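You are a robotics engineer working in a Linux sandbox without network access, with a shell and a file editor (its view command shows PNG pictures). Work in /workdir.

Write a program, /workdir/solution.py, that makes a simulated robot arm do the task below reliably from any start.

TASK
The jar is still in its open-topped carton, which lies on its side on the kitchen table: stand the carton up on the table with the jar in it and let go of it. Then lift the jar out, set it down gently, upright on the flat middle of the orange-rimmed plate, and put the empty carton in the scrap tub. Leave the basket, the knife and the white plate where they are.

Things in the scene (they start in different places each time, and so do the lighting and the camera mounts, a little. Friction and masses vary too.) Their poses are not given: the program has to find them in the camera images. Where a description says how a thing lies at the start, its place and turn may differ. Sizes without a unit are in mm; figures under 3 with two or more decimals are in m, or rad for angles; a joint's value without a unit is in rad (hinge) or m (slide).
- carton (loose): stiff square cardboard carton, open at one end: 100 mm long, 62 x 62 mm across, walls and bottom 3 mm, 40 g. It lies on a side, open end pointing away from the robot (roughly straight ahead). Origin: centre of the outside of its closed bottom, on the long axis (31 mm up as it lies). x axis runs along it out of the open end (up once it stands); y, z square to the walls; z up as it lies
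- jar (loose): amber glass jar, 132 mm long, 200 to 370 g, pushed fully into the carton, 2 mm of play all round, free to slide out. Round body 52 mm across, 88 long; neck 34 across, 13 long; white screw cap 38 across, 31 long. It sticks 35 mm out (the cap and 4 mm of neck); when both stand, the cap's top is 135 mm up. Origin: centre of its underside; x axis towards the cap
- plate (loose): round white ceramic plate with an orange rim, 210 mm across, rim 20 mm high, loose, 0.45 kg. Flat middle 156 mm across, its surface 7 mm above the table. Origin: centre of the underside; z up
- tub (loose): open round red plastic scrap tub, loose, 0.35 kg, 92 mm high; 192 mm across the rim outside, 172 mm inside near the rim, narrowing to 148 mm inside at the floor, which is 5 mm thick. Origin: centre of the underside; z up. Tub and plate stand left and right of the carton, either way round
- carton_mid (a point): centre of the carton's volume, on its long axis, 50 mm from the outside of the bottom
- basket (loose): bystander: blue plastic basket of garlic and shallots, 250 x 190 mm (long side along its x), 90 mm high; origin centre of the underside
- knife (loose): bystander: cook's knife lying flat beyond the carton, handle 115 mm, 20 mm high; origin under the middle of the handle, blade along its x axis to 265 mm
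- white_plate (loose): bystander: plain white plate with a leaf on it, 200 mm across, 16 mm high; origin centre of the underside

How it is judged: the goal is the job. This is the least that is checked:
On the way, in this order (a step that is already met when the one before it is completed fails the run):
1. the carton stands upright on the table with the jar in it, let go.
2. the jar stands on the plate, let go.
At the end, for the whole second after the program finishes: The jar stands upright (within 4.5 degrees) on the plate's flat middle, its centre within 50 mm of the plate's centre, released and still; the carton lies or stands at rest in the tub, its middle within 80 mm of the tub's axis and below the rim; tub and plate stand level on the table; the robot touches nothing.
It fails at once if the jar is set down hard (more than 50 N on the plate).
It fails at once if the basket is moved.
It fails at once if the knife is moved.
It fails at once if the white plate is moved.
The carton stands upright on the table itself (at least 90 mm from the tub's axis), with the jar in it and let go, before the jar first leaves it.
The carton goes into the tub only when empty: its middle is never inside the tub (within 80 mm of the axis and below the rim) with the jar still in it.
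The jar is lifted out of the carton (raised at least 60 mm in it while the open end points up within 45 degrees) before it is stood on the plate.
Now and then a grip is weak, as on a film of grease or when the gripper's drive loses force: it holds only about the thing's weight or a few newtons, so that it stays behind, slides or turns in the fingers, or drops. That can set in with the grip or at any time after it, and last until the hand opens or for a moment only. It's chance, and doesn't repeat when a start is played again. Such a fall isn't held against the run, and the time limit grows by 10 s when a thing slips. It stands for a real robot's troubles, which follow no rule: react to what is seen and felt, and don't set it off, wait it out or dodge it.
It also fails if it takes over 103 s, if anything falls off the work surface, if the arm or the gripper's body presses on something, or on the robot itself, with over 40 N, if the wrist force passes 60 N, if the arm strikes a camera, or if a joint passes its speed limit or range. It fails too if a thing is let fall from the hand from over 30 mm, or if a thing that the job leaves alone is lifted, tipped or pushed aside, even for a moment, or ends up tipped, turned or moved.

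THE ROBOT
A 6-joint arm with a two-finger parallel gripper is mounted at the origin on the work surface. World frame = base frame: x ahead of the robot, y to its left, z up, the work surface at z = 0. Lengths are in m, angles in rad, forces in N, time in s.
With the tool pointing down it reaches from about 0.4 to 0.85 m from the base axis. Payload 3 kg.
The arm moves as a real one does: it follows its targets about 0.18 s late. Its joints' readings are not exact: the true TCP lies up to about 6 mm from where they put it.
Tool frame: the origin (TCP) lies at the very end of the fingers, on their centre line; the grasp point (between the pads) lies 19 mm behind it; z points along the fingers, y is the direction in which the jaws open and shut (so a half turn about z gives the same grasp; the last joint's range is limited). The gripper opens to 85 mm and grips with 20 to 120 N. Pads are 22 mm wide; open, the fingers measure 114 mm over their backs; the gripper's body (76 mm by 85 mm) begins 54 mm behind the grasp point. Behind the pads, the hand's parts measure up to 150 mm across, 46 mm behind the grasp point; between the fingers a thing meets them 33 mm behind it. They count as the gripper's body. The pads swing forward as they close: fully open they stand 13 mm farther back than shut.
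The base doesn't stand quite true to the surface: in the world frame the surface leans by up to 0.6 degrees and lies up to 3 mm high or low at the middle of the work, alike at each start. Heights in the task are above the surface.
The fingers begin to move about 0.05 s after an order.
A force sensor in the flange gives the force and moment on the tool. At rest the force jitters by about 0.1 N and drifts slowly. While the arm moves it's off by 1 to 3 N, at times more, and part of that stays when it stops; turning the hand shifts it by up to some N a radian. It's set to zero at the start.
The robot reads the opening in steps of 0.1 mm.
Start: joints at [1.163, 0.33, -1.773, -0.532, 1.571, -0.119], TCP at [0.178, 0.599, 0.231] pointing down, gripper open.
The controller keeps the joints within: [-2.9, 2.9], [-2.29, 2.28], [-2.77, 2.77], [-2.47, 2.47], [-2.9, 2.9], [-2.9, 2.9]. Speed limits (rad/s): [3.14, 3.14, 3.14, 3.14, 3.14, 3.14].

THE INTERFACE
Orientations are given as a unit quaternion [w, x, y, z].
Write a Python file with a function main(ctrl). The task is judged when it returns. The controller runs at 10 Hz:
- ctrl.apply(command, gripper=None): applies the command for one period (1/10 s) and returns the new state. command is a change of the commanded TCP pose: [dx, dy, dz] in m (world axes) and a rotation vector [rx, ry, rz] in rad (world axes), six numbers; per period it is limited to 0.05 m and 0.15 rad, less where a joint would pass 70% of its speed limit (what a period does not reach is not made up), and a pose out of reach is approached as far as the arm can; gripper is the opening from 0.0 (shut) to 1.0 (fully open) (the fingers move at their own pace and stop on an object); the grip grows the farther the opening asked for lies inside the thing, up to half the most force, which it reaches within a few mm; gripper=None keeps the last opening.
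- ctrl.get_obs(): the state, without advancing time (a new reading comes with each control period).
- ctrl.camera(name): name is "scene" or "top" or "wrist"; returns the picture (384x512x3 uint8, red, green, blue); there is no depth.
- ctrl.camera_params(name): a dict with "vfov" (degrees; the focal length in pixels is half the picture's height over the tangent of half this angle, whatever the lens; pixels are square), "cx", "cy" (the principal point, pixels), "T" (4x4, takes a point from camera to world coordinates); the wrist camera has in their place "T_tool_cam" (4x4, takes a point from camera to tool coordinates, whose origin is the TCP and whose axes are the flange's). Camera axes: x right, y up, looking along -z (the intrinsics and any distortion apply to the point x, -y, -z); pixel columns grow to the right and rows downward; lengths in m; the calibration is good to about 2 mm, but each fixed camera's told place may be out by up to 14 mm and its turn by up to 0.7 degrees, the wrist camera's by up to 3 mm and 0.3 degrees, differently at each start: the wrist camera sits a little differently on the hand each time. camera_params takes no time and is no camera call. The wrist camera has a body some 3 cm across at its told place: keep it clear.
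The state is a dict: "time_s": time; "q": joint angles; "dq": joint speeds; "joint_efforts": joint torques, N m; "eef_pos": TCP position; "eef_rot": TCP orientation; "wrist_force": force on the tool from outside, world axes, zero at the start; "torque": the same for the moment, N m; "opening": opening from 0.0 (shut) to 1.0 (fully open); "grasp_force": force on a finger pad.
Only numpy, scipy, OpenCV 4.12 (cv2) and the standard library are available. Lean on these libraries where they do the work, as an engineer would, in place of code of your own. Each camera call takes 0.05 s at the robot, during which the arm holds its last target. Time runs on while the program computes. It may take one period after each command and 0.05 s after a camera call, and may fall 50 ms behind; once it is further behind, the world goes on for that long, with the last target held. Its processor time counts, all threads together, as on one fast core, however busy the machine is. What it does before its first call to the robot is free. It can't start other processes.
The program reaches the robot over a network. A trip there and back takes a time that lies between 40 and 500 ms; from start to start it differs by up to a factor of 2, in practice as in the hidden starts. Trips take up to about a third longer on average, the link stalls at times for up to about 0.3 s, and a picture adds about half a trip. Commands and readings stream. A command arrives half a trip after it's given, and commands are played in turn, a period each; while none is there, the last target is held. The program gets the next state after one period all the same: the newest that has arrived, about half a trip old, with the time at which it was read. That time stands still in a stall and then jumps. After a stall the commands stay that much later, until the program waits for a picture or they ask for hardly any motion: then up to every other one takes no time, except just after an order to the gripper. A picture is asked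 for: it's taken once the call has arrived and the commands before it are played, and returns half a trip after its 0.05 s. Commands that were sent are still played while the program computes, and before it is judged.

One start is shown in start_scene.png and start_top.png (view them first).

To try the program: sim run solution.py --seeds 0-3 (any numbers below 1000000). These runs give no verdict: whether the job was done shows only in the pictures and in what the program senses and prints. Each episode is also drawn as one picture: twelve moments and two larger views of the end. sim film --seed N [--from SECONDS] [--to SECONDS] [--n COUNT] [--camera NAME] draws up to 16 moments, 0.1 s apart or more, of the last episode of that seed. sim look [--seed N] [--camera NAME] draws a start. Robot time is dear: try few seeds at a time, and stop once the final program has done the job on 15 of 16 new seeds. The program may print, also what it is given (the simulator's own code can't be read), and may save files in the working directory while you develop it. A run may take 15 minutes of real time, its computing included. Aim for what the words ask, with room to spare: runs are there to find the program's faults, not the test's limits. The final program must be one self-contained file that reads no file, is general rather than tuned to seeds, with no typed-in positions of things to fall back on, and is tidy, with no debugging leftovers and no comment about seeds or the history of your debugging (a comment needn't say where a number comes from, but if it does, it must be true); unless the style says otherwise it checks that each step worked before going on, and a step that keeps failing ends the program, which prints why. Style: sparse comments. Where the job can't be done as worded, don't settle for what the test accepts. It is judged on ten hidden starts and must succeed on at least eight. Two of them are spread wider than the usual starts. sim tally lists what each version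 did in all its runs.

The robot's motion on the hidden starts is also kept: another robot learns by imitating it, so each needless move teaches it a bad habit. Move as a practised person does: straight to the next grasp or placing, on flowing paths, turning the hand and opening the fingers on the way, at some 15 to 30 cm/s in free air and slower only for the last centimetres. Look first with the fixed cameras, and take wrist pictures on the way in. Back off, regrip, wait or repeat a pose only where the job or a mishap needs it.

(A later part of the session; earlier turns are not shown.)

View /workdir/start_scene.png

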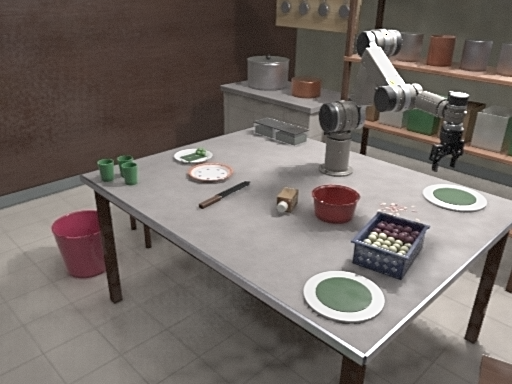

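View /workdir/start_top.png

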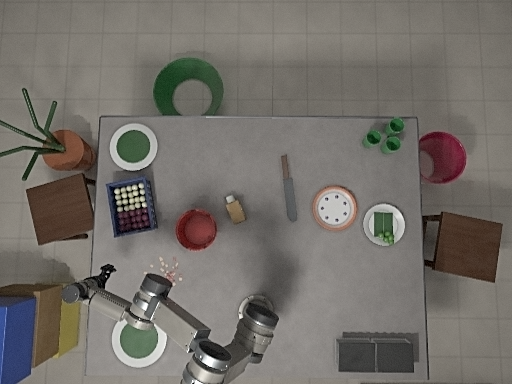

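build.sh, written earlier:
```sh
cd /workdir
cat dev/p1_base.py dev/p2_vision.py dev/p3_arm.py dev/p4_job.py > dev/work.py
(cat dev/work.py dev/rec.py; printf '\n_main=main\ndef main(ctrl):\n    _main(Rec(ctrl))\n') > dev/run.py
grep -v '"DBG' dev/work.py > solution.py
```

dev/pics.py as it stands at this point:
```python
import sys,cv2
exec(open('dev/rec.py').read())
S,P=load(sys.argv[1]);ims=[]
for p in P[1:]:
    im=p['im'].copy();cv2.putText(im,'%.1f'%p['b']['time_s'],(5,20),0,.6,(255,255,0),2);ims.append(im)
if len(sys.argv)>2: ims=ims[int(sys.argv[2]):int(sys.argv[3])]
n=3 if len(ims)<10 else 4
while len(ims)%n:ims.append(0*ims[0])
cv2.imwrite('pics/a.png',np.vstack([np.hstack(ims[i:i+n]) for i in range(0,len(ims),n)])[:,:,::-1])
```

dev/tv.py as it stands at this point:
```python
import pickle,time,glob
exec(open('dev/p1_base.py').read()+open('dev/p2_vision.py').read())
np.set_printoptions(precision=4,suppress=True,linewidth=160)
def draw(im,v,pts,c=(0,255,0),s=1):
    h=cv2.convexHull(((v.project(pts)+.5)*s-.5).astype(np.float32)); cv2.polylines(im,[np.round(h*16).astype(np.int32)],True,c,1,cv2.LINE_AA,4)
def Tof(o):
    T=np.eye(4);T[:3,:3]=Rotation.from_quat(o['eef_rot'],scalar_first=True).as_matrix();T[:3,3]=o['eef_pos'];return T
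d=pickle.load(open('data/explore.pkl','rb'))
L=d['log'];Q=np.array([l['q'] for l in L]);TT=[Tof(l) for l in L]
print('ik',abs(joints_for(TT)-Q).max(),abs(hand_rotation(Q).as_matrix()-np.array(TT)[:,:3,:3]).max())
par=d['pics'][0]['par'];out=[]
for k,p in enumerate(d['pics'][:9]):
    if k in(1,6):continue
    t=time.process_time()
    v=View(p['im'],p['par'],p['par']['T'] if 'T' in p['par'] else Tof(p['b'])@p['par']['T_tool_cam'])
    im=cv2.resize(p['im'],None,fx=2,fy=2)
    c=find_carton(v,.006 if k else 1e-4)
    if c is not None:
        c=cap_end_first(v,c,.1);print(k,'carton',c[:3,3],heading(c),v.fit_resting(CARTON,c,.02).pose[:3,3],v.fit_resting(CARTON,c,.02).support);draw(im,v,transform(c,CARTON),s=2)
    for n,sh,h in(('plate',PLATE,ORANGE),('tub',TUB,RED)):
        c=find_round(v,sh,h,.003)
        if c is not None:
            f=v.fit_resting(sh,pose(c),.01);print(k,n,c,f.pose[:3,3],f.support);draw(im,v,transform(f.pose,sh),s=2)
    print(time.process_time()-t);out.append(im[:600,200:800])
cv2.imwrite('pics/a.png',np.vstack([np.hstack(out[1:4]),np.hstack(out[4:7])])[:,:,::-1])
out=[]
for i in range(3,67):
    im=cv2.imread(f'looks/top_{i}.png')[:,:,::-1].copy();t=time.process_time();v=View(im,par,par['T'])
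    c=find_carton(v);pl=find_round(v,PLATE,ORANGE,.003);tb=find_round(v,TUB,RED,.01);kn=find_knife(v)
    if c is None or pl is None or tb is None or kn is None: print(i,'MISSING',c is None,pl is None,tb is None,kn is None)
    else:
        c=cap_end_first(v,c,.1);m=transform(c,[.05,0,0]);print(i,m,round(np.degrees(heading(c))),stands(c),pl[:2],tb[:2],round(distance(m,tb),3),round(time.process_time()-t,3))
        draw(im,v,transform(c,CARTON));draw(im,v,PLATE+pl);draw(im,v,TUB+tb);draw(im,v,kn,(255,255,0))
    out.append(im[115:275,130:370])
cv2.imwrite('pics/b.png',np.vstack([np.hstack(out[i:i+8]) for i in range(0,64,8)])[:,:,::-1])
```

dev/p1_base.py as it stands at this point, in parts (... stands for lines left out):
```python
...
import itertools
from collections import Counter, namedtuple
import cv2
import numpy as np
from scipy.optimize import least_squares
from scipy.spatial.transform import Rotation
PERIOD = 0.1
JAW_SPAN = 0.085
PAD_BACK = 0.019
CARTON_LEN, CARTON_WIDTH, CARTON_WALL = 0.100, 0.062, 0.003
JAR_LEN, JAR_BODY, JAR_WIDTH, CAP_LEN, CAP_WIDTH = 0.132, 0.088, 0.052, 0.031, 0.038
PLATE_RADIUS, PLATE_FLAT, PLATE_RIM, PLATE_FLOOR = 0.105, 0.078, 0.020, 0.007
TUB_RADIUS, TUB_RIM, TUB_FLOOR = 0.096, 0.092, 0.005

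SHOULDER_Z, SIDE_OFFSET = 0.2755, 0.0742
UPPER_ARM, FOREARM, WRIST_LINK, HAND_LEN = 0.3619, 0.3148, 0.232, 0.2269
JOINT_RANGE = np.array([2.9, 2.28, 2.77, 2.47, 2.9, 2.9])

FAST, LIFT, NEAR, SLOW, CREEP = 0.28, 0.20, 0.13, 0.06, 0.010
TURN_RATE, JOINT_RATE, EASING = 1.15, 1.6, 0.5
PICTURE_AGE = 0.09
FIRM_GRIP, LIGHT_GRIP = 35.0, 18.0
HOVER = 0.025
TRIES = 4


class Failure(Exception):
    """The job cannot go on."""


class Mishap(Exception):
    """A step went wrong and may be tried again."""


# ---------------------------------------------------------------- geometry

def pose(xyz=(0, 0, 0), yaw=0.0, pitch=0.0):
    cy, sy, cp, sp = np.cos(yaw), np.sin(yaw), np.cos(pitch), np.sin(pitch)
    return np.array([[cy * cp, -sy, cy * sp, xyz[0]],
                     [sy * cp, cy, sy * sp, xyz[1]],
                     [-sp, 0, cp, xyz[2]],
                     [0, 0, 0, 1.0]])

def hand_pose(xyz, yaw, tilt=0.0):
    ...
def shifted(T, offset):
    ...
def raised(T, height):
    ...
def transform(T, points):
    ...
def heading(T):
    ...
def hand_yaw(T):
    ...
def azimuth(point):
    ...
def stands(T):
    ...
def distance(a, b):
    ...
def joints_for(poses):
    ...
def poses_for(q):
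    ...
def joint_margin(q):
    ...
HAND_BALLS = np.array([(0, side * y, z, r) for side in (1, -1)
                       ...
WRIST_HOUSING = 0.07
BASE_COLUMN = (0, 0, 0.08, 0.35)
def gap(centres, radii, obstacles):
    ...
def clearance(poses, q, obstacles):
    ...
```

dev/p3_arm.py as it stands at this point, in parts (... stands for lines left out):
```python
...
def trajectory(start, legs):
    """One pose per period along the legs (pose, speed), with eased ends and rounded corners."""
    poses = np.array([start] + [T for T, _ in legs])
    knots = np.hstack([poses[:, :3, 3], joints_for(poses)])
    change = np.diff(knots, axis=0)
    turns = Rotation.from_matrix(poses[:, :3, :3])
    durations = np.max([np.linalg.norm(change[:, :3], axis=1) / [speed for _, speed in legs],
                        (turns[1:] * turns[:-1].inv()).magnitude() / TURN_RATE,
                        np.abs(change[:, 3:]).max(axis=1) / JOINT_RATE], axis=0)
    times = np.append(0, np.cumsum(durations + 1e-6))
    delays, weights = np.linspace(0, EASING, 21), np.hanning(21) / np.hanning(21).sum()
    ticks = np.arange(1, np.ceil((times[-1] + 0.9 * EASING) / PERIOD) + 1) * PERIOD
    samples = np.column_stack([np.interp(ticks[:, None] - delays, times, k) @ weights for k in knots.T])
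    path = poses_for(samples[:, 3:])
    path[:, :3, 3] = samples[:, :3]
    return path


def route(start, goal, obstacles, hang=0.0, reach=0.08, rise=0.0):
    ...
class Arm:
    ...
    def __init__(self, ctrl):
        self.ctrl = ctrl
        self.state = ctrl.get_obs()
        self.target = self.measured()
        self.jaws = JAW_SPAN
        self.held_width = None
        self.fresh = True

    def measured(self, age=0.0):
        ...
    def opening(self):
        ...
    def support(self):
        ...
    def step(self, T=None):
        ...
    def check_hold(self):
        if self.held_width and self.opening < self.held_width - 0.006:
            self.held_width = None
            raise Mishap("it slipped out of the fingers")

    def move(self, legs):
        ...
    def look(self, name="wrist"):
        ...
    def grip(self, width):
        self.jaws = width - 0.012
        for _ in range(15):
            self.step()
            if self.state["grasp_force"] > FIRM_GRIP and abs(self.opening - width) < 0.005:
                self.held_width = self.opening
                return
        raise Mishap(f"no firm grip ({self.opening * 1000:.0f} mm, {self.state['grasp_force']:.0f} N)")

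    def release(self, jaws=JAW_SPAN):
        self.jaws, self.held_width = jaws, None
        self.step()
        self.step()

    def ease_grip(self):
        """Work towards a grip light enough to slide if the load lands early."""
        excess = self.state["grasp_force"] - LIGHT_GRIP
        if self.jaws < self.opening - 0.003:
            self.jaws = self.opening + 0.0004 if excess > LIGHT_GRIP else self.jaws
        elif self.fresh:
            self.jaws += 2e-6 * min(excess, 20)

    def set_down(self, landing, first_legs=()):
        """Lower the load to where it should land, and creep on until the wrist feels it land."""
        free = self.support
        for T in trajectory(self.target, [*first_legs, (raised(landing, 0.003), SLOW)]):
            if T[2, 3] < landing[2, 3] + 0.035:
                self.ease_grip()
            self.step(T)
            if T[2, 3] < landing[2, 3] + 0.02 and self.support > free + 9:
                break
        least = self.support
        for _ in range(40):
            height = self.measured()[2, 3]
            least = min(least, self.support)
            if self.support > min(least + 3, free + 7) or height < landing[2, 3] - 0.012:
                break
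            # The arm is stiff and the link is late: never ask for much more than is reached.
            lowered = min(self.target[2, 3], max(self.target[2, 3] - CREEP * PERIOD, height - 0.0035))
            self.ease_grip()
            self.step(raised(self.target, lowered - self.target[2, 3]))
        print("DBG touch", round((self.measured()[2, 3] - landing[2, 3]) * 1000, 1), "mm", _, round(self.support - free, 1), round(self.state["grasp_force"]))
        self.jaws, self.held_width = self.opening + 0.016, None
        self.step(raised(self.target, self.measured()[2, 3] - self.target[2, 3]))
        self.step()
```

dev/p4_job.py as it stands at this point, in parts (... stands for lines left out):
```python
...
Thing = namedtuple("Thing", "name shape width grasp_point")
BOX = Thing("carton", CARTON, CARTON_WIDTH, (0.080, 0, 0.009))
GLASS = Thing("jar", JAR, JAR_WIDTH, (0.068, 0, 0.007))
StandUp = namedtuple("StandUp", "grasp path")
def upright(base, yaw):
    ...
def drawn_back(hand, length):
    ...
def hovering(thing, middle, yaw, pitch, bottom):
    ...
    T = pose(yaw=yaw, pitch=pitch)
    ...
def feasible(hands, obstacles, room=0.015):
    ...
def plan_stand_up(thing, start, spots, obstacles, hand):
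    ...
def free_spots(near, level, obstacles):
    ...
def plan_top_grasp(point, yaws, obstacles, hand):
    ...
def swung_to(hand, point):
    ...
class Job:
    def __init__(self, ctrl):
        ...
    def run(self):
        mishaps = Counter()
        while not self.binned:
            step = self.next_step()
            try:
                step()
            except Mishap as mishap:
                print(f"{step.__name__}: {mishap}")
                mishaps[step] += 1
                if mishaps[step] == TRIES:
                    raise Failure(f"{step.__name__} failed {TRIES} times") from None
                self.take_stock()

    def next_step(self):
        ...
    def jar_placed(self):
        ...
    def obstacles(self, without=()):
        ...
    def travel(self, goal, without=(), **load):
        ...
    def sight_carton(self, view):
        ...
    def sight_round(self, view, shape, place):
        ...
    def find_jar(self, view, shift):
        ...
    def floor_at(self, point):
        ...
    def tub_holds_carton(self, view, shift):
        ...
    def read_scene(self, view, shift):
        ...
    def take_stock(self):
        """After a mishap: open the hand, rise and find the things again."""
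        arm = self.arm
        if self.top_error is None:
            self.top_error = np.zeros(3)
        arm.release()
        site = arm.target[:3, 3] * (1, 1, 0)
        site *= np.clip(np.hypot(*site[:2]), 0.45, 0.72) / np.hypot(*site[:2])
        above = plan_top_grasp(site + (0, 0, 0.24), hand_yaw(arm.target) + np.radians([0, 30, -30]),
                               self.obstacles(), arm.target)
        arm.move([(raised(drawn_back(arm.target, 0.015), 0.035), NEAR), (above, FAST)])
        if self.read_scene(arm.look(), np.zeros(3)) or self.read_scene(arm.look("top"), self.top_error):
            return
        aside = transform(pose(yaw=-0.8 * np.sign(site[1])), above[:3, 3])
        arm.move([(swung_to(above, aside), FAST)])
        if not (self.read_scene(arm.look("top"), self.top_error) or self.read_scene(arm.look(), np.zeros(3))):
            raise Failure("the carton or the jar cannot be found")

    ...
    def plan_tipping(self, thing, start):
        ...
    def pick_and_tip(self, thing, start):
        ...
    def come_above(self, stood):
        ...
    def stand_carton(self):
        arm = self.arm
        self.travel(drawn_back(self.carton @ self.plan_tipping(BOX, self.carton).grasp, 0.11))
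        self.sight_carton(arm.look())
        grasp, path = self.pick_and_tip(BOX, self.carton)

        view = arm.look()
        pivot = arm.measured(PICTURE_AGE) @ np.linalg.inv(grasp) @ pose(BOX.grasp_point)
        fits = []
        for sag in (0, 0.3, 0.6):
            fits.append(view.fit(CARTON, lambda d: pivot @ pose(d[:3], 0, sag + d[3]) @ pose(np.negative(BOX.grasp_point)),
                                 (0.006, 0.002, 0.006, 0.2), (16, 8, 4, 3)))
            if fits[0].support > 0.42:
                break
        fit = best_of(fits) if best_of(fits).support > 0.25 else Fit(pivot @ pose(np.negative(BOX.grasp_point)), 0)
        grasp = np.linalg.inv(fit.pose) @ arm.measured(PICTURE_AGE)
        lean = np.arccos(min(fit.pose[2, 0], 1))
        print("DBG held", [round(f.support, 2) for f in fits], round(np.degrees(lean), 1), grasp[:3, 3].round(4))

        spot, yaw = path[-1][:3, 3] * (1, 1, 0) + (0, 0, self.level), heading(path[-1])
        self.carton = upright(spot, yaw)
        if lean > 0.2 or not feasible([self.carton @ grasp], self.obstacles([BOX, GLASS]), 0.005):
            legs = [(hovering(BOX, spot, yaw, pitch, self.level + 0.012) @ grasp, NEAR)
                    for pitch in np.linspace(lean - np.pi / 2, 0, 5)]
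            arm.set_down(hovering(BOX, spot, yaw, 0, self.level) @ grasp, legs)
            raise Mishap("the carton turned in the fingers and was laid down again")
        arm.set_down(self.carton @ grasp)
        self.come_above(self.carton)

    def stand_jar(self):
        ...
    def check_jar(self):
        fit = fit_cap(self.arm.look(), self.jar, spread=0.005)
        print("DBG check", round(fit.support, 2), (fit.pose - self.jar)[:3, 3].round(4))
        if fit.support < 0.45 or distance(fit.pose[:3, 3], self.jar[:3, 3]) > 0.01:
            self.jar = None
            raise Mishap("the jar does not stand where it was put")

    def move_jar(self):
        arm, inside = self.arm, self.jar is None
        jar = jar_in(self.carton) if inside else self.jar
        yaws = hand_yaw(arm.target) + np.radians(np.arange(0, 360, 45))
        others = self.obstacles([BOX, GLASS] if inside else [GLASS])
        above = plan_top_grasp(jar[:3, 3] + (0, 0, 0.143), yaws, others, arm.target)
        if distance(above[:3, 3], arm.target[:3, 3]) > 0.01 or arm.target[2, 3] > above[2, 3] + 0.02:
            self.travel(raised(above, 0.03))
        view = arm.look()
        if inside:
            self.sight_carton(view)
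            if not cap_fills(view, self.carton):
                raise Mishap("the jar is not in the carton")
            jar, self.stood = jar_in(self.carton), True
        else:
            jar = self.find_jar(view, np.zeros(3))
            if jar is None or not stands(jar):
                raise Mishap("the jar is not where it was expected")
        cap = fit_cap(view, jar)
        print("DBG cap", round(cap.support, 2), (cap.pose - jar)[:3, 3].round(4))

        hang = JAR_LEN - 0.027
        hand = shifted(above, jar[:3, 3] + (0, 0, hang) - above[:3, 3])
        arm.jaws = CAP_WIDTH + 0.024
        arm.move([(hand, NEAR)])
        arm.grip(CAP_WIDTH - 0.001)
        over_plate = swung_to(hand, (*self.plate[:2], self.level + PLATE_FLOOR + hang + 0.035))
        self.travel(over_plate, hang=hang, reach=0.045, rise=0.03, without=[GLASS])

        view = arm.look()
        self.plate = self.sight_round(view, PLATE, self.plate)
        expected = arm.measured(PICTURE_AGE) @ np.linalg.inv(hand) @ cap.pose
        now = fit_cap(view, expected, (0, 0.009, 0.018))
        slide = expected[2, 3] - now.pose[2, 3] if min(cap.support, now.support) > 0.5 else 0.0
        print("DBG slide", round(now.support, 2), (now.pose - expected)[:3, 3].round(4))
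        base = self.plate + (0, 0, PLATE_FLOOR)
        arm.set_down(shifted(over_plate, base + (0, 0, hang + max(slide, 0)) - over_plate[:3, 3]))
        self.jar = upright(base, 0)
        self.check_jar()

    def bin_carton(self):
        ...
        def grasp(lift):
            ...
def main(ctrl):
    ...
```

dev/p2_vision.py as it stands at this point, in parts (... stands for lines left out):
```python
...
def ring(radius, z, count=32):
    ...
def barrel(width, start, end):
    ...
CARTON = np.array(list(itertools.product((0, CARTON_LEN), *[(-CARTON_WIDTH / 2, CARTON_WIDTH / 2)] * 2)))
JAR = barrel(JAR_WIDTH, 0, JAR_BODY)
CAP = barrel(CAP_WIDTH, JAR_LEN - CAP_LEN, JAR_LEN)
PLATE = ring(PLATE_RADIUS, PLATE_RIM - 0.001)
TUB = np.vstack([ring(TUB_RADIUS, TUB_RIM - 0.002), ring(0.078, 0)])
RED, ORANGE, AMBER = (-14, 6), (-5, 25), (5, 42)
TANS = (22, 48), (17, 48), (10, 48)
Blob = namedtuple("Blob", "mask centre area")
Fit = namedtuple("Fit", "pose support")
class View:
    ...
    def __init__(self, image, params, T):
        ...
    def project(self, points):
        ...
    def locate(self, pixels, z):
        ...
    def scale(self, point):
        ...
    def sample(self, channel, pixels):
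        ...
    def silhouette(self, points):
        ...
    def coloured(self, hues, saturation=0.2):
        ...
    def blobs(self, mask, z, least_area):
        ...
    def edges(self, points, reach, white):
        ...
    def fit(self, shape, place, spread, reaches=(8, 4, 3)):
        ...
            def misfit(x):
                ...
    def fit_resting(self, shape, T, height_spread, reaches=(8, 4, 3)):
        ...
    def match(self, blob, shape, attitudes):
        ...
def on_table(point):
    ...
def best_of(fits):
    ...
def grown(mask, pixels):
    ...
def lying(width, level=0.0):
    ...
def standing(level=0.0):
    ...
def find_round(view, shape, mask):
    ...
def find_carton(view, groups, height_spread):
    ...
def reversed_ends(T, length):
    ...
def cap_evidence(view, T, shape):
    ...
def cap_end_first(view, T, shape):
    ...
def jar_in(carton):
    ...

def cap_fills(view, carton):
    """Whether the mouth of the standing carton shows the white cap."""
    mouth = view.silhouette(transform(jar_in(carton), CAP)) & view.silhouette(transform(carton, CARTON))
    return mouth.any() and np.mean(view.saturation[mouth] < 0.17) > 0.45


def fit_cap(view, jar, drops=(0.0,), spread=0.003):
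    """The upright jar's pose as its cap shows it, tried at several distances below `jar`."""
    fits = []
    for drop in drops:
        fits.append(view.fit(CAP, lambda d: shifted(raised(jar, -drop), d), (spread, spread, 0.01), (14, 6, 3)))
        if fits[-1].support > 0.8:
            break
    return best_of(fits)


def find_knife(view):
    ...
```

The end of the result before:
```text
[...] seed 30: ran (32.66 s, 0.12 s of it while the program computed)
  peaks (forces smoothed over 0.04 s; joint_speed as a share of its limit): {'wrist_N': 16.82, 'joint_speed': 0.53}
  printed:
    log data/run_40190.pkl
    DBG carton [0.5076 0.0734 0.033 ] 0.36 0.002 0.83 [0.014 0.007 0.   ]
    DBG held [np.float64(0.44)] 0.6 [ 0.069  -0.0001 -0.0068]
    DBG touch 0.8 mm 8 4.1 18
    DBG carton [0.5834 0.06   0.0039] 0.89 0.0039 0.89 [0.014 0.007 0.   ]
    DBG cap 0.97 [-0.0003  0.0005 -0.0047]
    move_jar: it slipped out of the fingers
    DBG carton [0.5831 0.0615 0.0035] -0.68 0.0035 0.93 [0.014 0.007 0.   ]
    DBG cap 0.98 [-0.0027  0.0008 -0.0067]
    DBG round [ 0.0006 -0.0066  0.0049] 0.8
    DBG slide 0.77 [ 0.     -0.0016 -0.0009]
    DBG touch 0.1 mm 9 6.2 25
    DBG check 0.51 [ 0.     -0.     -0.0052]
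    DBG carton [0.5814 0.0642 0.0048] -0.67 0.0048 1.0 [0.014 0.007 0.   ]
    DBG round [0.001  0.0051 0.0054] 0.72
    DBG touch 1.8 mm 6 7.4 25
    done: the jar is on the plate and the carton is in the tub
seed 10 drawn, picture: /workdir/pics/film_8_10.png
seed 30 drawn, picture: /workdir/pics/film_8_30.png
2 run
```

```bash
cd /workdir; python3 dev/pics.py data/run_43083.pkl; cat > dev/trace.py <<'E'
import sys
exec(open('dev/rec.py').read())
np.set_printoptions(precision=4,suppress=True,linewidth=160)
S,P=load(sys.argv[1]);a,b=float(sys.argv[2]),float(sys.argv[3])
for s in S:
    if a<=s['time_s']<=b:print('%.2f'%s['time_s'],s['eef_pos'],'v %.2f w %.2f'%(np.linalg.norm(s['cmd'][:3])*10,np.linalg.norm(s['cmd'][3:])*10),'g %.2f op %.2f F %.1f'%(s['g']*85,s['opening']*85,s['grasp_force']),s['wrist_force'].round(1))
print([round(p['b']['time_s'],1) for p in P])
E
python3 dev/trace.py data/run_40190.pkl 7 22
```

View /workdir/pics/a.png

```text
7.06 [0.5903 0.0699 0.0995] v 0.02 w 0.46 g 50.00 op 60.96 F 65.7 [ 0.2  1.6 -3.4]
7.15 [0.5884 0.0677 0.0973] v 0.00 w 0.11 g 50.00 op 60.96 F 65.7 [-1.3 -0.4 -3.3]
7.26 [0.5873 0.0657 0.0961] v 0.00 w 0.00 g 50.00 op 60.96 F 65.7 [-0.2  0.  -3.6]
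7.53 [0.5875 0.0647 0.096 ] v 0.00 w 0.00 g 61.36 op 60.96 F 65.7 [ 0.3  0.1 -3.7]
7.64 [0.5877 0.065  0.0957] v 0.01 w 0.01 g 61.40 op 60.96 F 65.7 [-0.2  0.4 -3.2]
7.73 [0.5878 0.0652 0.0953] v 0.03 w 0.03 g 61.44 op 61.42 F 21.0 [ 0.1  0.2 -3.4]
7.84 [0.5879 0.0653 0.0945] v 0.05 w 0.06 g 61.44 op 61.54 F 18.3 [ 0.3 -0.2 -2.8]
7.93 [0.5881 0.0652 0.0929] v 0.06 w 0.06 g 61.44 op 61.54 F 17.8 [-0.3  0.5 -2.4]
8.04 [0.5883 0.0651 0.0897] v 0.04 w 0.05 g 61.44 op 61.54 F 17.8 [-0.3 -0.1 -2.1]
8.14 [0.5887 0.064  0.0849] v 0.02 w 0.02 g 61.44 op 61.54 F 17.8 [ 0.1 -0.6 -2.2]
8.24 [0.5889 0.0632 0.0804] v 0.00 w 0.00 g 61.44 op 61.54 F 17.8 [ 0.2 -0.8 -3.3]
8.34 [0.589  0.064  0.0773] v 0.00 w 0.00 g 61.44 op 61.54 F 17.8 [-0.2  0.  -2.8]
8.44 [0.5889 0.0649 0.0757] v 0.00 w 0.00 g 61.44 op 61.54 F 17.8 [ 0.2 -0.  -2.6]
8.54 [0.5889 0.0656 0.075 ] v 0.01 w 0.00 g 61.44 op 61.54 F 17.8 [ 0.3 -0.2 -3. ]
8.63 [0.5889 0.066  0.0746] v 0.01 w 0.00 g 61.44 op 61.54 F 17.8 [ 0.5 -0.  -3. ]
8.74 [0.5889 0.0662 0.0739] v 0.01 w 0.00 g 61.44 op 61.54 F 17.8 [ 0.1 -0.3 -3. ]
8.84 [0.5889 0.0663 0.0731] v 0.01 w 0.00 g 61.44 op 61.54 F 17.8 [-0.1 -0.4 -3.5]
8.94 [0.5889 0.0663 0.0723] v 0.01 w 0.00 g 61.44 op 61.54 F 17.8 [-0.  -0.4 -3.2]
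9.04 [0.5889 0.0663 0.0718] v 0.01 w 0.00 g 61.44 op 61.54 F 18.3 [-3.1 -1.1  1.5]
9.14 [0.5891 0.0663 0.0716] v 0.03 w 0.00 g 77.54 op 61.54 F 18.9 [-7.8 -1.3 10.7]
9.24 [0.5891 0.0663 0.0712] v 0.00 w 0.00 g 77.54 op 67.30 F 0.0 [-0.   0.2  0.7]
9.34 [0.5891 0.0663 0.0712] v 0.00 w 0.00 g 85.00 op 77.40 F 0.0 [ 0.1 -0.2  1. ]
9.44 [0.5891 0.0663 0.0712] v 0.03 w 0.00 g 85.00 op 83.04 F 0.0 [-0.2 -0.4  0.9]
9.55 [0.5894 0.0662 0.0719] v 0.10 w 0.04 g 85.00 op 85.03 F 0.0 [-0.6 -0.8  0.3]
9.65 [0.5894 0.0662 0.0748] v 0.13 w 0.26 g 85.00 op 85.03 F 0.0 [-0.1  0.   0.4]
9.74 [0.5881 0.0664 0.0807] v 0.11 w 0.65 g 85.00 op 85.03 F 0.0 [-0.4 -0.  -1. ]
9.82 [0.5873 0.0648 0.0885] v 0.07 w 0.97 g 85.00 op 85.03 F 0.0 [-0.2  0.5 -0.5]
9.94 [0.5872 0.0607 0.1001] v 0.05 w 1.08 g 85.00 op 85.03 F 0.0 [-1.5  0.1  0.6]
10.04 [0.5877 0.0594 0.1082] v 0.05 w 1.09 g 85.00 op 85.03 F 0.0 [-1.4  0.6 -2.8]
10.14 [0.5863 0.0596 0.113 ] v 0.05 w 1.09 g 85.00 op 85.03 F 0.0 [-0.9 -0.6  2. ]
10.24 [0.5846 0.0602 0.1166] v 0.05 w 1.10 g 85.00 op 85.03 F 0.0 [0.4 0.2 0.7]
10.34 [0.5844 0.0604 0.1214] v 0.05 w 1.06 g 85.00 op 85.03 F 0.0 [-0.3 -0.1 -0.2]
10.44 [0.5841 0.0606 0.1263] v 0.04 w 0.80 g 85.00 op 85.03 F 0.0 [-0.3 -1.1  0.4]
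10.54 [0.5836 0.0607 0.1315] v 0.02 w 0.38 g 85.00 op 85.03 F 0.0 [ 0.5  0.4 -0.1]
10.64 [0.583  0.0612 0.1365] v 0.00 w 0.08 g 85.00 op 85.03 F 0.0 [-0.   0.1 -0.5]
10.74 [0.5825 0.0613 0.1404] v 0.00 w 0.00 g 85.00 op 85.03 F 0.0 [ 0.1  0.3 -1.7]
11.03 [0.5831 0.0611 0.1455] v 0.00 w 0.00 g 62.00 op 85.03 F 0.0 [ 0.2  0.6 -0.5]
11.12 [0.5837 0.0611 0.1463] v 0.02 w 0.00 g 62.00 op 78.34 F 0.0 [ 0.   0.1 -0.9]
11.23 [0.584  0.0611 0.1467] v 0.06 w 0.00 g 62.00 op 63.66 F 0.0 [ 0.4  0.1 -0.8]
11.32 [0.5839 0.0611 0.1467] v 0.11 w 0.00 g 62.00 op 62.01 F 0.0 [ 0.5  0.2 -0.8]
11.43 [0.586  0.061  0.1456] v 0.10 w 0.00 g 62.00 op 62.01 F 0.0 [-0.   0.3  1.1]
11.53 [0.5871 0.0609 0.1384] v 0.05 w 0.00 g 62.00 op 62.01 F 0.0 [0.1 0.7 0.8]
11.62 [0.5856 0.061  0.128 ] v 0.01 w 0.00 g 62.00 op 62.01 F 0.0 [1.4 1.1 1.6]
11.71 [0.5848 0.061  0.1213] v 0.00 w 0.00 g 62.00 op 62.01 F 0.0 [0.7 1.3 0.7]
11.82 [0.5841 0.061  0.1159] v 0.00 w 0.00 g 25.00 op 62.01 F 0.0 [-0.2  0.7  0.6]
11.93 [0.5838 0.061  0.1139] v 0.00 w 0.00 g 25.00 op 54.97 F 0.0 [ 0.1  0.7 -0.6]
12.03 [0.5836 0.061  0.1132] v 0.00 w 0.00 g 25.00 op 41.46 F 0.0 [0.1 0.5 0.1]
12.12 [0.584  0.0609 0.1134] v 0.00 w 0.00 g 25.00 op 36.17 F 59.7 [-2.  -0.   4.2]
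12.21 [0.584  0.0609 0.1134] v 0.00 w 0.00 g 25.00 op 36.17 F 59.7 [-2.   0.   4.2]
12.32 [0.5839 0.0609 0.1131] v 0.03 w 0.00 g 25.00 op 37.00 F 27.1 [ 0.9 -0.3  3.2]
12.43 [0.5838 0.0609 0.113 ] v 0.10 w 0.00 g 25.00 op 37.23 F 18.6 [ 1.5 -0.6  1. ]
12.53 [0.5835 0.0609 0.113 ] v 0.17 w 0.00 g 25.00 op 37.23 F 18.0 [ 1.   0.4 -1.5]
12.62 [0.5806 0.061  0.1162] v 0.20 w 0.00 g 25.00 op 37.23 F 16.6 [ 1.5 -0.2 -2.4]
12.72 [0.5795 0.061  0.1272] v 0.20 w 0.00 g 25.00 op 37.23 F 10.2 [ 0.5  0.1 -1.3]
12.82 [0.58  0.061 0.142] v 0.20 w 0.00 g 25.00 op 32.18 F 0.0 [ 0.4  1.  -1.4]
12.93 [0.5805 0.061  0.1618] v 0.19 w 0.01 g 25.00 op 25.02 F 0.0 [-0.4  1.1  0.5]
13.03 [0.5808 0.0609 0.1811] v 0.00 w 0.00 g 85.00 op 25.02 F 0.0 [ 1.4  1.5 -0.7]
13.12 [0.5811 0.0609 0.1978] v 0.00 w 0.00 g 85.00 op 29.71 F 0.0 [0.5 1.5 0.6]
13.22 [0.5809 0.061  0.2091] v 0.00 w 0.00 g 85.00 op 45.57 F 0.0 [-0.2  0.9  0.4]
13.32 [0.5815 0.0609 0.215 ] v 0.02 w 0.00 g 85.00 op 60.37 F 0.0 [-0.1  0.8 -0.8]
13.43 [0.5821 0.0609 0.2184] v 0.06 w 0.00 g 85.00 op 74.34 F 0.0 [-0.3  1.2 -0.5]
13.53 [0.5825 0.0609 0.2215] v 0.11 w 0.00 g 85.00 op 84.80 F 0.0 [ 0.8  0.3 -0.6]
13.62 [0.5829 0.0603 0.2267] v 0.12 w 0.00 g 85.00 op 85.03 F 0.0 [ 0.7 -0.3 -1.6]
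13.72 [0.5832 0.0598 0.235 ] v 0.05 w 0.00 g 85.00 op 85.03 F 0.0 [ 0.4  0.7 -1.1]
13.83 [0.5835 0.0596 0.2457] v 0.05 w 0.00 g 85.00 op 85.03 F 0.0 [ 1.3  1.  -0.1]
13.93 [0.5836 0.0595 0.2521] v 0.09 w 0.00 g 85.00 op 85.03 F 0.0 [ 0.1  0.9 -0.2]
14.03 [0.5836 0.0595 0.2534] v 0.04 w 0.00 g 85.00 op 85.03 F 0.0 [0.4 0.4 0.1]
14.12 [0.5845 0.0594 0.2541] v 0.00 w 0.00 g 85.00 op 85.03 F 0.0 [0.6 0.2 1.1]
14.42 [0.5839 0.0594 0.2433] v 0.00 w 0.00 g 85.00 op 85.03 F 0.0 [1.4 0.7 0.5]
14.52 [0.5837 0.0594 0.242 ] v 0.04 w 0.00 g 85.00 op 85.03 F 0.0 [0.4 0.7 0.5]
14.61 [0.5836 0.0595 0.2409] v 0.14 w 0.00 g 85.00 op 85.03 F 0.0 [0.9 0.5 1.1]
14.72 [0.5837 0.0594 0.2369] v 0.20 w 0.00 g 85.00 op 85.03 F 0.0 [0.7 0.7 1.1]
14.82 [0.5838 0.0594 0.2274] v 0.15 w 0.00 g 85.00 op 85.03 F 0.0 [0.7 1.2 0.5]
14.90 [0.5838 0.0594 0.2154] v 0.05 w 0.00 g 85.00 op 85.03 F 0.0 [0.6 1.4 0.7]
15.02 [0.5836 0.0594 0.1987] v 0.01 w 0.00 g 85.00 op 85.03 F 0.0 [1.7 1.  0.2]
15.29 [0.5833 0.0595 0.1834] v 0.00 w 0.00 g 62.00 op 85.03 F 0.0 [-0.1  0.2  0.3]
15.40 [0.5833 0.0594 0.1824] v 0.02 w 0.00 g 62.00 op 77.28 F 0.0 [0.2 0.1 0.4]
15.49 [0.5833 0.0599 0.1818] v 0.06 w 0.00 g 62.00 op 64.71 F 0.0 [ 0.   0.2 -0.3]
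15.60 [0.5832 0.0609 0.18  ] v 0.11 w 0.00 g 62.00 op 62.01 F 0.0 [0.6 0.3 0.9]
15.70 [0.5832 0.0614 0.1757] v 0.13 w 0.00 g 62.00 op 62.01 F 0.0 [-0.1  1.7  1. ]
15.80 [0.5833 0.0617 0.1679] v 0.13 w 0.00 g 62.00 op 62.01 F 0.0 [-0.3  1.  -0.1]
15.89 [0.5833 0.0618 0.1582] v 0.12 w 0.00 g 62.00 op 62.01 F 0.0 [ 0.4 -0.6  0.7]
15.99 [0.5833 0.0618 0.1464] v 0.08 w 0.00 g 62.00 op 62.01 F 0.0 [-0.8  0.1 -0.6]
16.10 [0.5833 0.0618 0.1336] v 0.03 w 0.00 g 62.00 op 62.01 F 0.0 [-0.8  0.9 -1. ]
16.21 [0.5831 0.0618 0.1231] v 0.01 w 0.00 g 62.00 op 62.01 F 0.0 [0.8 0.1 0.2]
16.29 [0.5831 0.0618 0.1178] v 0.00 w 0.00 g 25.00 op 62.01 F 0.0 [-0.2  0.6  0.5]
16.41 [0.5831 0.0618 0.1141] v 0.00 w 0.00 g 25.00 op 54.97 F 0.0 [-0.1  0.4  0.1]
16.49 [0.5832 0.0618 0.113 ] v 0.00 w 0.00 g 25.00 op 42.63 F 0.0 [ 0.4  0.4 -0.2]
16.58 [0.5835 0.0618 0.1131] v 0.00 w 0.00 g 25.00 op 36.17 F 59.9 [-0.9  0.6  2.1]
16.69 [0.5837 0.0619 0.113 ] v 0.00 w 0.00 g 25.00 op 36.17 F 60.7 [-3.2  2.2 10.1]
16.81 [0.5835 0.0619 0.1126] v 0.03 w 0.00 g 25.00 op 37.23 F 18.5 [-0.2  1.1  0.5]
16.90 [0.5835 0.0619 0.1126] v 0.10 w 0.00 g 25.00 op 37.35 F 13.2 [-0.4  1.1  0.3]
16.99 [0.5834 0.0619 0.1126] v 0.17 w 0.00 g 25.00 op 37.35 F 12.9 [0.3 1.  0.2]
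17.11 [0.5799 0.0619 0.1163] v 0.20 w 0.00 g 25.00 op 36.06 F 62.9 [ 1.4 -0.1 -5.6]
17.20 [0.5791 0.0619 0.1267] v 0.20 w 0.00 g 25.00 op 36.06 F 63.0 [-0.4 -0.4 -4.9]
17.30 [0.5797 0.0619 0.1429] v 0.20 w 0.00 g 25.00 op 36.06 F 63.0 [-0.2  0.6 -4.2]
17.40 [0.5801 0.0619 0.1613] v 0.19 w 0.01 g 25.00 op 36.06 F 63.0 [ 0.1  2.4 -4.9]
17.50 [0.5805 0.0619 0.1805] v 0.17 w 0.10 g 25.00 op 36.06 F 63.0 [ 1.1  1.3 -5. ]
17.60 [0.5806 0.0619 0.1996] v 0.18 w 0.26 g 25.00 op 36.06 F 63.0 [ 1.7  1.1 -3.4]
17.71 [0.5802 0.0601 0.2179] v 0.25 w 0.40 g 25.00 op 36.06 F 63.0 [ 0.6  1.2 -2.9]
17.80 [0.5797 0.0509 0.2289] v 0.28 w 0.44 g 25.00 op 36.06 F 63.0 [ 0.3  1.  -3.4]
17.90 [0.5792 0.0323 0.2364] v 0.28 w 0.44 g 25.00 op 36.06 F 63.0 [ 0.6  2.  -3.6]
17.99 [0.5792 0.0107 0.2394] v 0.28 w 0.44 g 25.00 op 36.06 F 63.0 [ 0.4  2.  -3.1]
18.10 [ 0.579  -0.0174  0.24  ] v 0.28 w 0.44 g 25.00 op 36.06 F 63.0 [ 2.1  1.5 -1.6]
18.12 [ 0.5787 -0.0218  0.2397] v 0.28 w 0.44 g 25.00 op 36.06 F 63.0 [ 2.3  1.8 -3.6]
18.30 [ 0.5763 -0.0691  0.2358] v 0.28 w 0.44 g 25.00 op 36.06 F 63.0 [ 1.  -1.3 -6.2]
18.40 [ 0.5752 -0.0837  0.2328] v 0.28 w 0.44 g 25.00 op 36.06 F 63.0 [-0.5  2.1 -2.8]
18.50 [ 0.5745 -0.0992  0.2292] v 0.28 w 0.44 g 25.00 op 36.06 F 63.0 [-0.3  2.2 -2.8]
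18.59 [ 0.5728 -0.1187  0.2238] v 0.28 w 0.44 g 25.00 op 36.06 F 63.0 [ 3.3  0.5 -1.1]
18.70 [ 0.5691 -0.1446  0.2148] v 0.28 w 0.44 g 25.00 op 36.06 F 63.0 [ 1.1  2.2 -3.6]
18.80 [ 0.5672 -0.1705  0.2082] v 0.28 w 0.44 g 25.00 op 36.06 F 63.0 [-0.2 -1.  -2.9]
18.89 [ 0.566  -0.1951  0.203 ] v 0.28 w 0.44 g 25.00 op 36.06 F 63.0 [-0.  -0.7 -4.9]
19.00 [ 0.5644 -0.2243  0.1966] v 0.27 w 0.42 g 25.00 op 36.06 F 63.0 [ 3.2  0.2 -4.1]
19.10 [ 0.5631 -0.2514  0.1907] v 0.23 w 0.34 g 25.00 op 36.06 F 63.0 [ 0.9  0.5 -7. ]
19.20 [ 0.5616 -0.2786  0.1848] v 0.14 w 0.18 g 25.00 op 36.06 F 63.0 [ 1.2 -0.  -3.3]
19.30 [ 0.5602 -0.3055  0.1787] v 0.06 w 0.04 g 25.00 op 36.06 F 63.0 [ 1.8  1.7 -3.8]
19.40 [ 0.5588 -0.3304  0.1718] v 0.01 w 0.00 g 25.00 op 36.06 F 63.0 [ 2.   0.4 -2.9]
19.88 [ 0.5575 -0.3748  0.1512] v 0.00 w 0.00 g 36.46 op 36.06 F 63.0 [ 1.3  0.  -3.2]
19.98 [ 0.5576 -0.3755  0.151 ] v 0.01 w 0.00 g 36.50 op 36.06 F 63.0 [ 1.5  0.5 -3.1]
20.08 [ 0.5577 -0.3759  0.1509] v 0.03 w 0.00 g 36.54 op 36.64 F 38.3 [ 1.   0.3 -2.9]
20.18 [ 0.5578 -0.3763  0.1503] v 0.05 w 0.00 g 36.58 op 36.64 F 36.9 [ 1.6  0.8 -3. ]
20.28 [ 0.5581 -0.377   0.1484] v 0.06 w 0.00 g 36.61 op 36.76 F 35.6 [ 0.8  0.5 -2.7]
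20.39 [ 0.5585 -0.3783  0.1449] v 0.06 w 0.00 g 36.65 op 36.76 F 34.3 [ 2.   0.9 -2.6]
20.48 [ 0.559  -0.3796  0.1409] v 0.05 w 0.00 g 36.68 op 36.76 F 33.1 [ 1.7  0.3 -3.2]
20.58 [ 0.5595 -0.3812  0.1361] v 0.03 w 0.00 g 36.71 op 36.76 F 32.1 [ 1.2  0.5 -3.3]
20.68 [ 0.5599 -0.3825  0.1314] v 0.01 w 0.00 g 36.74 op 36.88 F 31.1 [ 1.2  0.7 -3.7]
20.79 [ 0.5596 -0.3832  0.1269] v 0.00 w 0.00 g 36.77 op 36.88 F 30.2 [ 2.2  0.2 -3.6]
20.88 [ 0.5591 -0.3831  0.124 ] v 0.00 w 0.00 g 36.79 op 36.88 F 29.3 [ 1.9  0.2 -3.5]
20.98 [ 0.5589 -0.3831  0.1226] v 0.00 w 0.00 g 36.81 op 36.88 F 28.5 [ 1.8  0.7 -3.2]
21.08 [ 0.5587 -0.3831  0.122 ] v 0.01 w 0.00 g 36.83 op 36.88 F 27.8 [ 1.7  0.3 -3.4]
21.18 [ 0.5586 -0.383   0.1215] v 0.01 w 0.00 g 36.85 op 36.88 F 27.1 [ 1.5  0.3 -3.1]
21.28 [ 0.5586 -0.383   0.1207] v 0.01 w 0.00 g 36.87 op 37.00 F 26.5 [ 1.2  0.2 -3.1]
21.38 [ 0.5585 -0.3829  0.1199] v 0.01 w 0.00 g 36.89 op 37.00 F 25.9 [ 1.9  0.1 -3.2]
21.48 [ 0.5585 -0.3829  0.1191] v 0.01 w 0.00 g 36.90 op 37.00 F 25.3 [ 1.7  0.3 -3.2]
21.58 [ 0.5585 -0.3829  0.1183] v 0.01 w 0.00 g 36.92 op 37.00 F 24.8 [ 1.1  0.3 -3.2]
21.68 [ 0.5587 -0.383   0.1179] v 0.01 w 0.00 g 36.93 op 37.00 F 24.7 [2.  1.3 2. ]
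21.79 [ 0.5591 -0.3832  0.1178] v 0.03 w 0.00 g 53.00 op 37.00 F 24.8 [0.3 2.  9.5]
21.88 [ 0.5591 -0.3833  0.1174] v 0.00 w 0.00 g 53.00 op 44.16 F 0.0 [ 1.4  0.4 -0.4]
[0.2, 3.4, 7.4, 10.9, 14.3, 15.2, 19.7, 22.1, 24.6, 27.8, 31.3]
```

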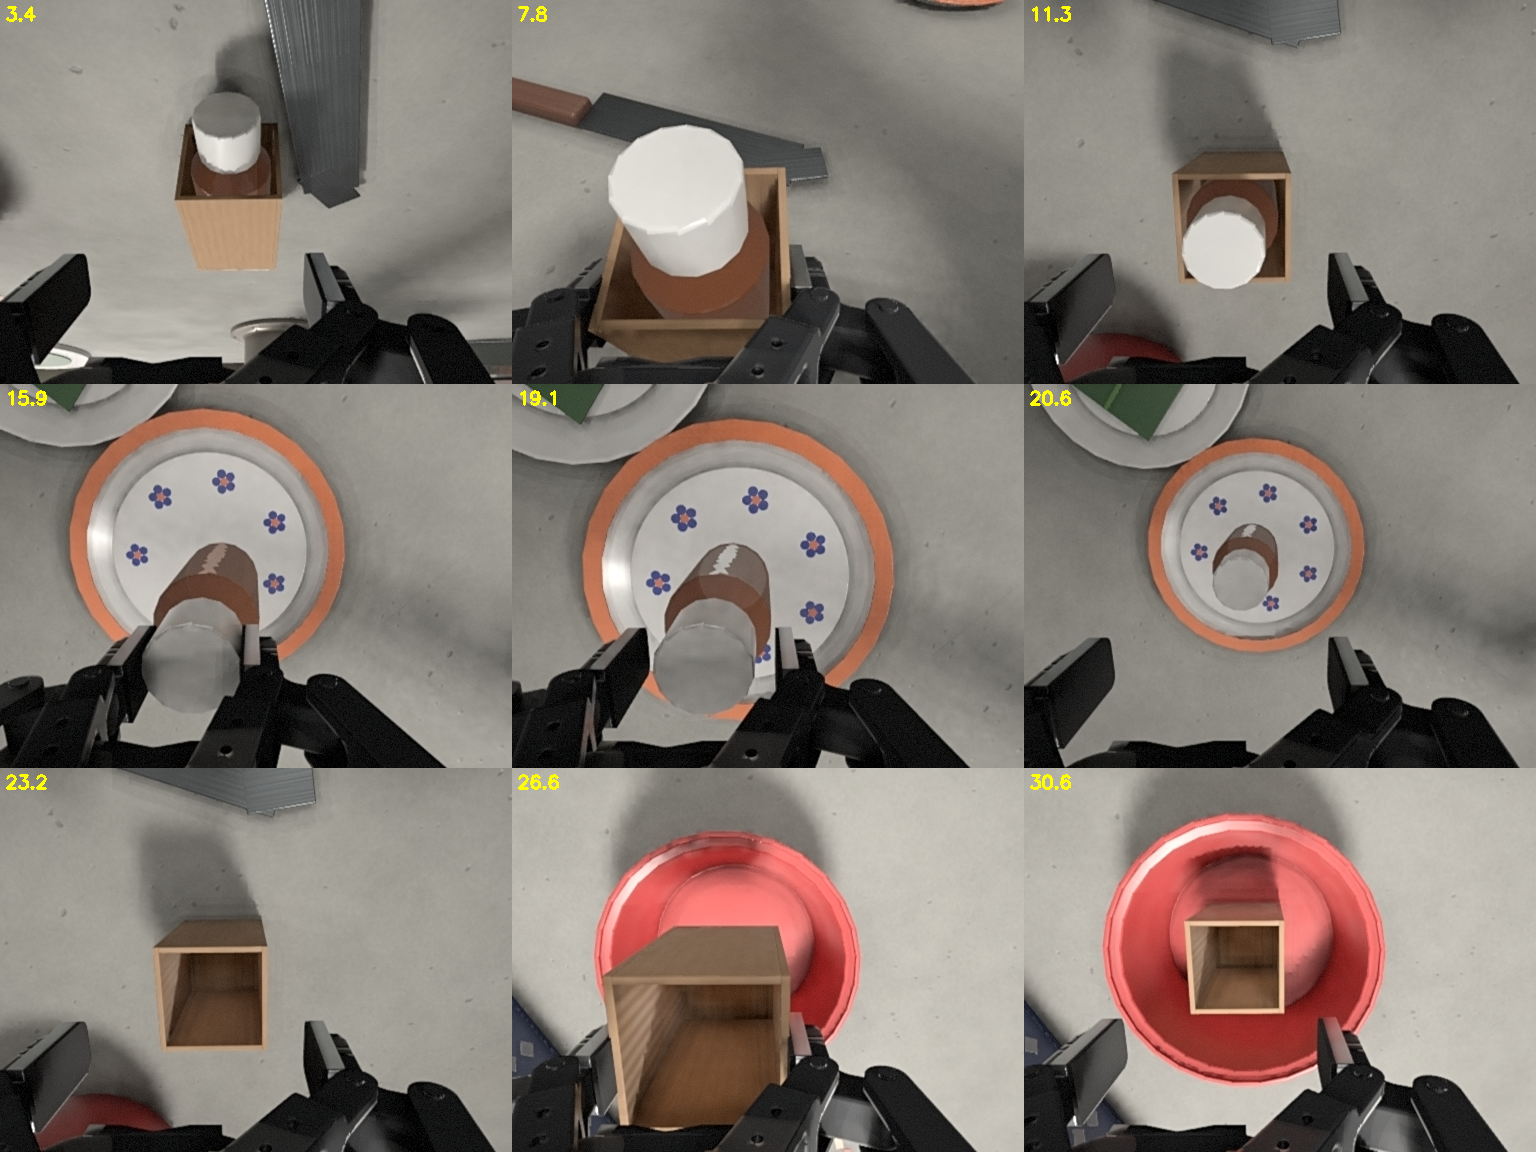

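```bash
cd /workdir; cat > dev/ed.py <<'E'
def ed(f,*pairs):
    s=open(f).read()
    for a,b in pairs:
        assert s.count(a)==1,(s.count(a),a)
        s=s.replace(a,b)
    open(f,'w').write(s)
E
python3 - <<'E'
exec(open('dev/ed.py').read())
ed('dev/p1_base.py',('''    """A step went wrong and may be tried again."""
''','''    """A step went wrong and may be tried again."""


class StayedBehind(Mishap):
    """A grip failed where it was taken."""
'''),("1.15, 1.6, 0.5","1.2, 1.6, 0.45"))
ed('dev/p3_arm.py',
("""    ticks = np.arange(1, np.ceil((times[-1] + 0.9 * EASING) / PERIOD) + 1) * PERIOD
""","""    end = times[-1] + 0.9 * EASING
    ticks = np.linspace(0.1 * EASING, end, int(np.ceil((end - 0.1 * EASING) / PERIOD - 0.3)) + 1)[1:]
"""),
("""        self.held_width = None
        self.fresh = True
""","""        self.held_width = self.gripped_at = None
        self.fresh = True
"""),
("""        if self.held_width and self.opening < self.held_width - 0.006:
            self.held_width = None
            raise Mishap("it slipped out of the fingers")
""","""        if self.held_width is None:
            return
        moved = self.target[:3, 3] - self.gripped_at
        if self.opening < self.held_width - 0.006:
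            raise (StayedBehind if np.hypot(*moved[:2]) < 0.015 else Mishap)("it slipped out of the fingers")
        squeezing = self.jaws < self.opening - 0.003
        if squeezing and self.state["grasp_force"] < FIRM_GRIP and np.linalg.norm(moved) < 0.018 and self.lifting:
            raise StayedBehind("the grip went weak")
        self.lifting &= np.linalg.norm(moved) < 0.018
""".replace(" and np.linalg.norm(moved) < 0.018 and self.lifting",""" and self.lifting""").replace("""        squeezing = self.jaws < self.opening - 0.003
        if squeezing and""","""        self.lifting &= np.linalg.norm(moved) < 0.018
        if""").replace("""weak")
        self.lifting &= np.linalg.norm(moved) < 0.018
""","""weak")
""")),
("        self.fresh = True\n","        self.fresh, self.lifting = True, False\n"),
("                self.held_width = self.opening\n","                self.held_width, self.gripped_at, self.lifting = self.opening, self.target[:3, 3], True\n"),
('raise Mishap(f"no firm','raise StayedBehind(f"no firm'),
("""    def release(self, jaws=JAW_SPAN):
        self.jaws, self.held_width = jaws, None
""","""    def release(self):
        self.jaws, self.held_width = JAW_SPAN, None
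"""),
("""    def set_down(self, landing, first_legs=()):""","""    def set_down(self, landing, first_legs=(), doubt=0.003):"""),
("""        for T in trajectory(self.target, [*first_legs, (raised(landing, 0.003), SLOW)]):
""","""        legs = [*first_legs, (raised(landing, doubt + 0.001), SLOW), (raised(landing, doubt - 0.004), CREEP)]
        for T in trajectory(self.target, legs):
            if T[2, 3] < landing[2, 3] + doubt - 0.001:
                break
"""),
("        for _ in range(40):","        for _ in range(60):"),
("height - 0.0035","height - 0.004"),
)
ed('dev/p4_job.py',
("""                self.take_stock()
""","""                self.arm.release()
                if not isinstance(mishap, StayedBehind):
                    self.take_stock()
"""),
("""        arm.release()
        site""","        site"),
("open the hand, rise","rise"),
("""            if fits[0].support > 0.42:
                break
        fit = best_of(fits) if best_of(fits).support > 0.25 else Fit(pivot @ pose(np.negative(BOX.grasp_point)), 0)
""","""            if fits[0].support > 0.42:
                break
        fit = best_of(fits) if best_of(fits).support > fits[0].support + 0.08 else fits[0]
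"""),
("""        fit = fit_cap(self.arm.look(), self.jar, spread=0.005)
""","""        fit = self.arm.look().fit_resting(JAR, self.jar, 0.003, (14, 6, 3))
"""),
("fit.support < 0.45 or distance(fit.pose[:3, 3], self.jar[:3, 3]) > 0.01:","fit.support < 0.3 or distance(fit.pose[:3, 3], self.jar[:3, 3]) > 0.012:"),
("""        if distance(above[:3, 3], arm.target[:3, 3]) > 0.01 or arm.target[2, 3] > above[2, 3] + 0.02:""","""        if distance(above[:3, 3], arm.target[:3, 3]) > 0.015 or arm.target[2, 2] > -0.99:"""),
("""        slide = expected[2, 3] - now.pose[2, 3] if min(cap.support, now.support) > 0.5 else 0.0
""","""        sure = min(cap.support, now.support) > 0.55
        slide = max(expected[2, 3] - now.pose[2, 3], 0) if sure else 0.0
"""),
("""base + (0, 0, hang + max(slide, 0)) - over_plate[:3, 3]))""","""base + (0, 0, hang + slide) - over_plate[:3, 3]),
                     doubt=0.002 + 0.3 * slide if sure else 0.018)"""),
)
ed('dev/p2_vision.py',("drops=(0.0,), spread=0.003):","drops=(0.0,)):"),("(spread, spread, 0.01)","(0.003, 0.003, 0.01)"))
E
cat > dev/fault.py <<'E'

class Fault(Rec):
    # FAULT = (grip number, steps after grip, steps it lasts or None, mm beyond the held opening)
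    def __init__(s,c,f):
        super().__init__(c);s.fl=f;s.n=0;s.k=None;s.was=False;s.o=c.get_obs()
    def apply(s,cmd,gripper=None):
        closing=gripper<s.o['opening']-.06 and s.o['grasp_force']>35
        if closing and s.k is None: s.n+=1;s.k=0;s.w=s.o['opening']
        g=gripper
        if s.k is not None:
            s.k+=1
            if gripper>s.w+.1: s.k=None
            else:
                for n,at,dur,mm in s.fl:
                    if n==s.n and s.k>=at and (dur is None or s.k<at+dur):
                        if s.k==at:print('inject',round(s.o['time_s'],1))
                        g=max(g,s.w+mm/85)
        s.o=super().apply(cmd,g);return s.o
_main=main
def main(ctrl):
    _main(Fault(ctrl,FAULT))
E
cat > dev/inj.sh <<'E'
cd /workdir; (cat dev/work.py dev/rec.py dev/fault.py; echo "FAULT=$2") > dev/inj.py; sim run dev/inj.py --seeds $1
E
sh dev/build.sh; sim run dev/run.py --seeds 26,42,15
```

```text
seed 26: ran (28.1 s, 0.05 s of it while the program computed)
  peaks (forces smoothed over 0.04 s; joint_speed as a share of its limit): {'wrist_N': 45.87, 'joint_speed': 0.51}
  printed:
    log data/run_42261.pkl
    DBG carton [ 0.4258 -0.1253  0.034 ] 0.05 0.003 0.8 [ 0.02  -0.009  0.   ]
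    DBG held [np.float64(0.5)] 3.3 [ 0.0701 -0.0007 -0.0062]
    DBG touch -0.5 mm 9 6.8 18
    DBG carton [ 0.5056 -0.0627  0.0052] 0.84 0.0052 0.92 [ 0.02  -0.009  0.   ]
    DBG cap 0.98 [-0.0006  0.0023 -0.0041]
    DBG round [-0.0098  0.0087  0.0059] 0.82
    DBG slide 0.89 [ 0.0003 -0.0005 -0.0037]
    DBG touch 0.4 mm 8 6.3 27
    DBG check 0.66 [-0.0009  0.0032 -0.0003]
    DBG carton [ 0.5034 -0.0647  0.005 ] 0.85 0.005 1.0 [ 0.02  -0.009  0.   ]
    DBG round [-0.0011 -0.0056  0.0055] 0.65
    DBG touch 0.3 mm 9 13.2 24
    done: the jar is on the plate and the carton is in the tub
seed 42: ran (30.68 s, 0.11 s of it while the program computed)
  peaks (forces smoothed over 0.04 s; joint_speed as a share of its limit): {'wrist_N': 20.46, 'joint_speed': 0.52}
  printed:
    log data/run_40498.pkl
    DBG carton [ 0.597  -0.0374  0.0338] -0.01 0.0028 0.85 [0.001 0.007 0.   ]
    DBG held [np.float64(0.44)] 1.2 [ 0.0765 -0.0014 -0.0083]
    DBG touch 2.3 mm 6 3.6 21
    DBG carton [0.646  0.0212 0.0055] 1.05 0.0055 0.89 [0.001 0.007 0.   ]
    DBG cap 0.8 [ 0.0005  0.0012 -0.005 ]
    move_jar: the grip went weak
    DBG carton [0.6472 0.023  0.0068] -0.52 0.0068 0.66 [0.001 0.007 0.   ]
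    DBG cap 0.52 [-0.0023  0.0017 -0.0022]
    DBG round [-0.0089  0.0073  0.0032] 0.8
    DBG slide 0.77 [ 0.0009  0.0007 -0.0124]
    DBG touch 11.9 mm 21 4.0 25
    DBG check 0.58 [ 0.0003  0.0034 -0.0002]
    DBG carton [0.6488 0.0188 0.0045] -0.53 0.0045 1.0 [0.001 0.007 0.   ]
    DBG round [-0.001  -0.0009  0.0049] 0.66
    DBG touch 0.3 mm 10 9.1 23
    done: the jar is on the plate and the carton is in the tub
seed 15: ran (26.06 s)
  peaks (forces smoothed over 0.04 s; joint_speed as a share of its limit): {'wrist_N': 44.86, 'joint_speed': 0.5}
  printed:
    log data/run_40523.pkl
    DBG carton [ 0.4377 -0.0147  0.0347] -0.88 0.0037 0.84 [ 0.01  -0.009  0.   ]
    DBG held [np.float64(0.41), np.float64(0.41), np.float64(0.28)] 2.4 [ 0.0751 -0.0032 -0.0032]
    DBG touch 2.0 mm 7 18.2 24
    DBG carton [ 0.469  -0.0234  0.0075] -1.4 0.0075 0.8 [ 0.01  -0.009  0.   ]
    DBG cap 0.99 [ 0.0004 -0.0011 -0.0064]
    DBG round [-0.0005 -0.0041  0.0065] 0.8
    DBG slide 0.59 [ 0.0022 -0.0024  0.0002]
    DBG touch 3.0 mm 4 7.1 30
    DBG check 0.41 [ 0.0014 -0.0044 -0.002 ]
    DBG carton [ 0.4657 -0.0206  0.0072] -1.4 0.0072 1.0 [ 0.01  -0.009  0.   ]
    DBG round [-0.0024  0.0105  0.0086] 0.7
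    DBG touch 2.9 mm 5 3.3 27
    done: the jar is on the plate and the carton is in the tub
seed 15 drawn, picture: /workdir/pics/film_11_15.png
seed 26 drawn, picture: /workdir/pics/film_11_26.png
seed 42 drawn, picture: /workdir/pics/film_11_42.png
3 run
```

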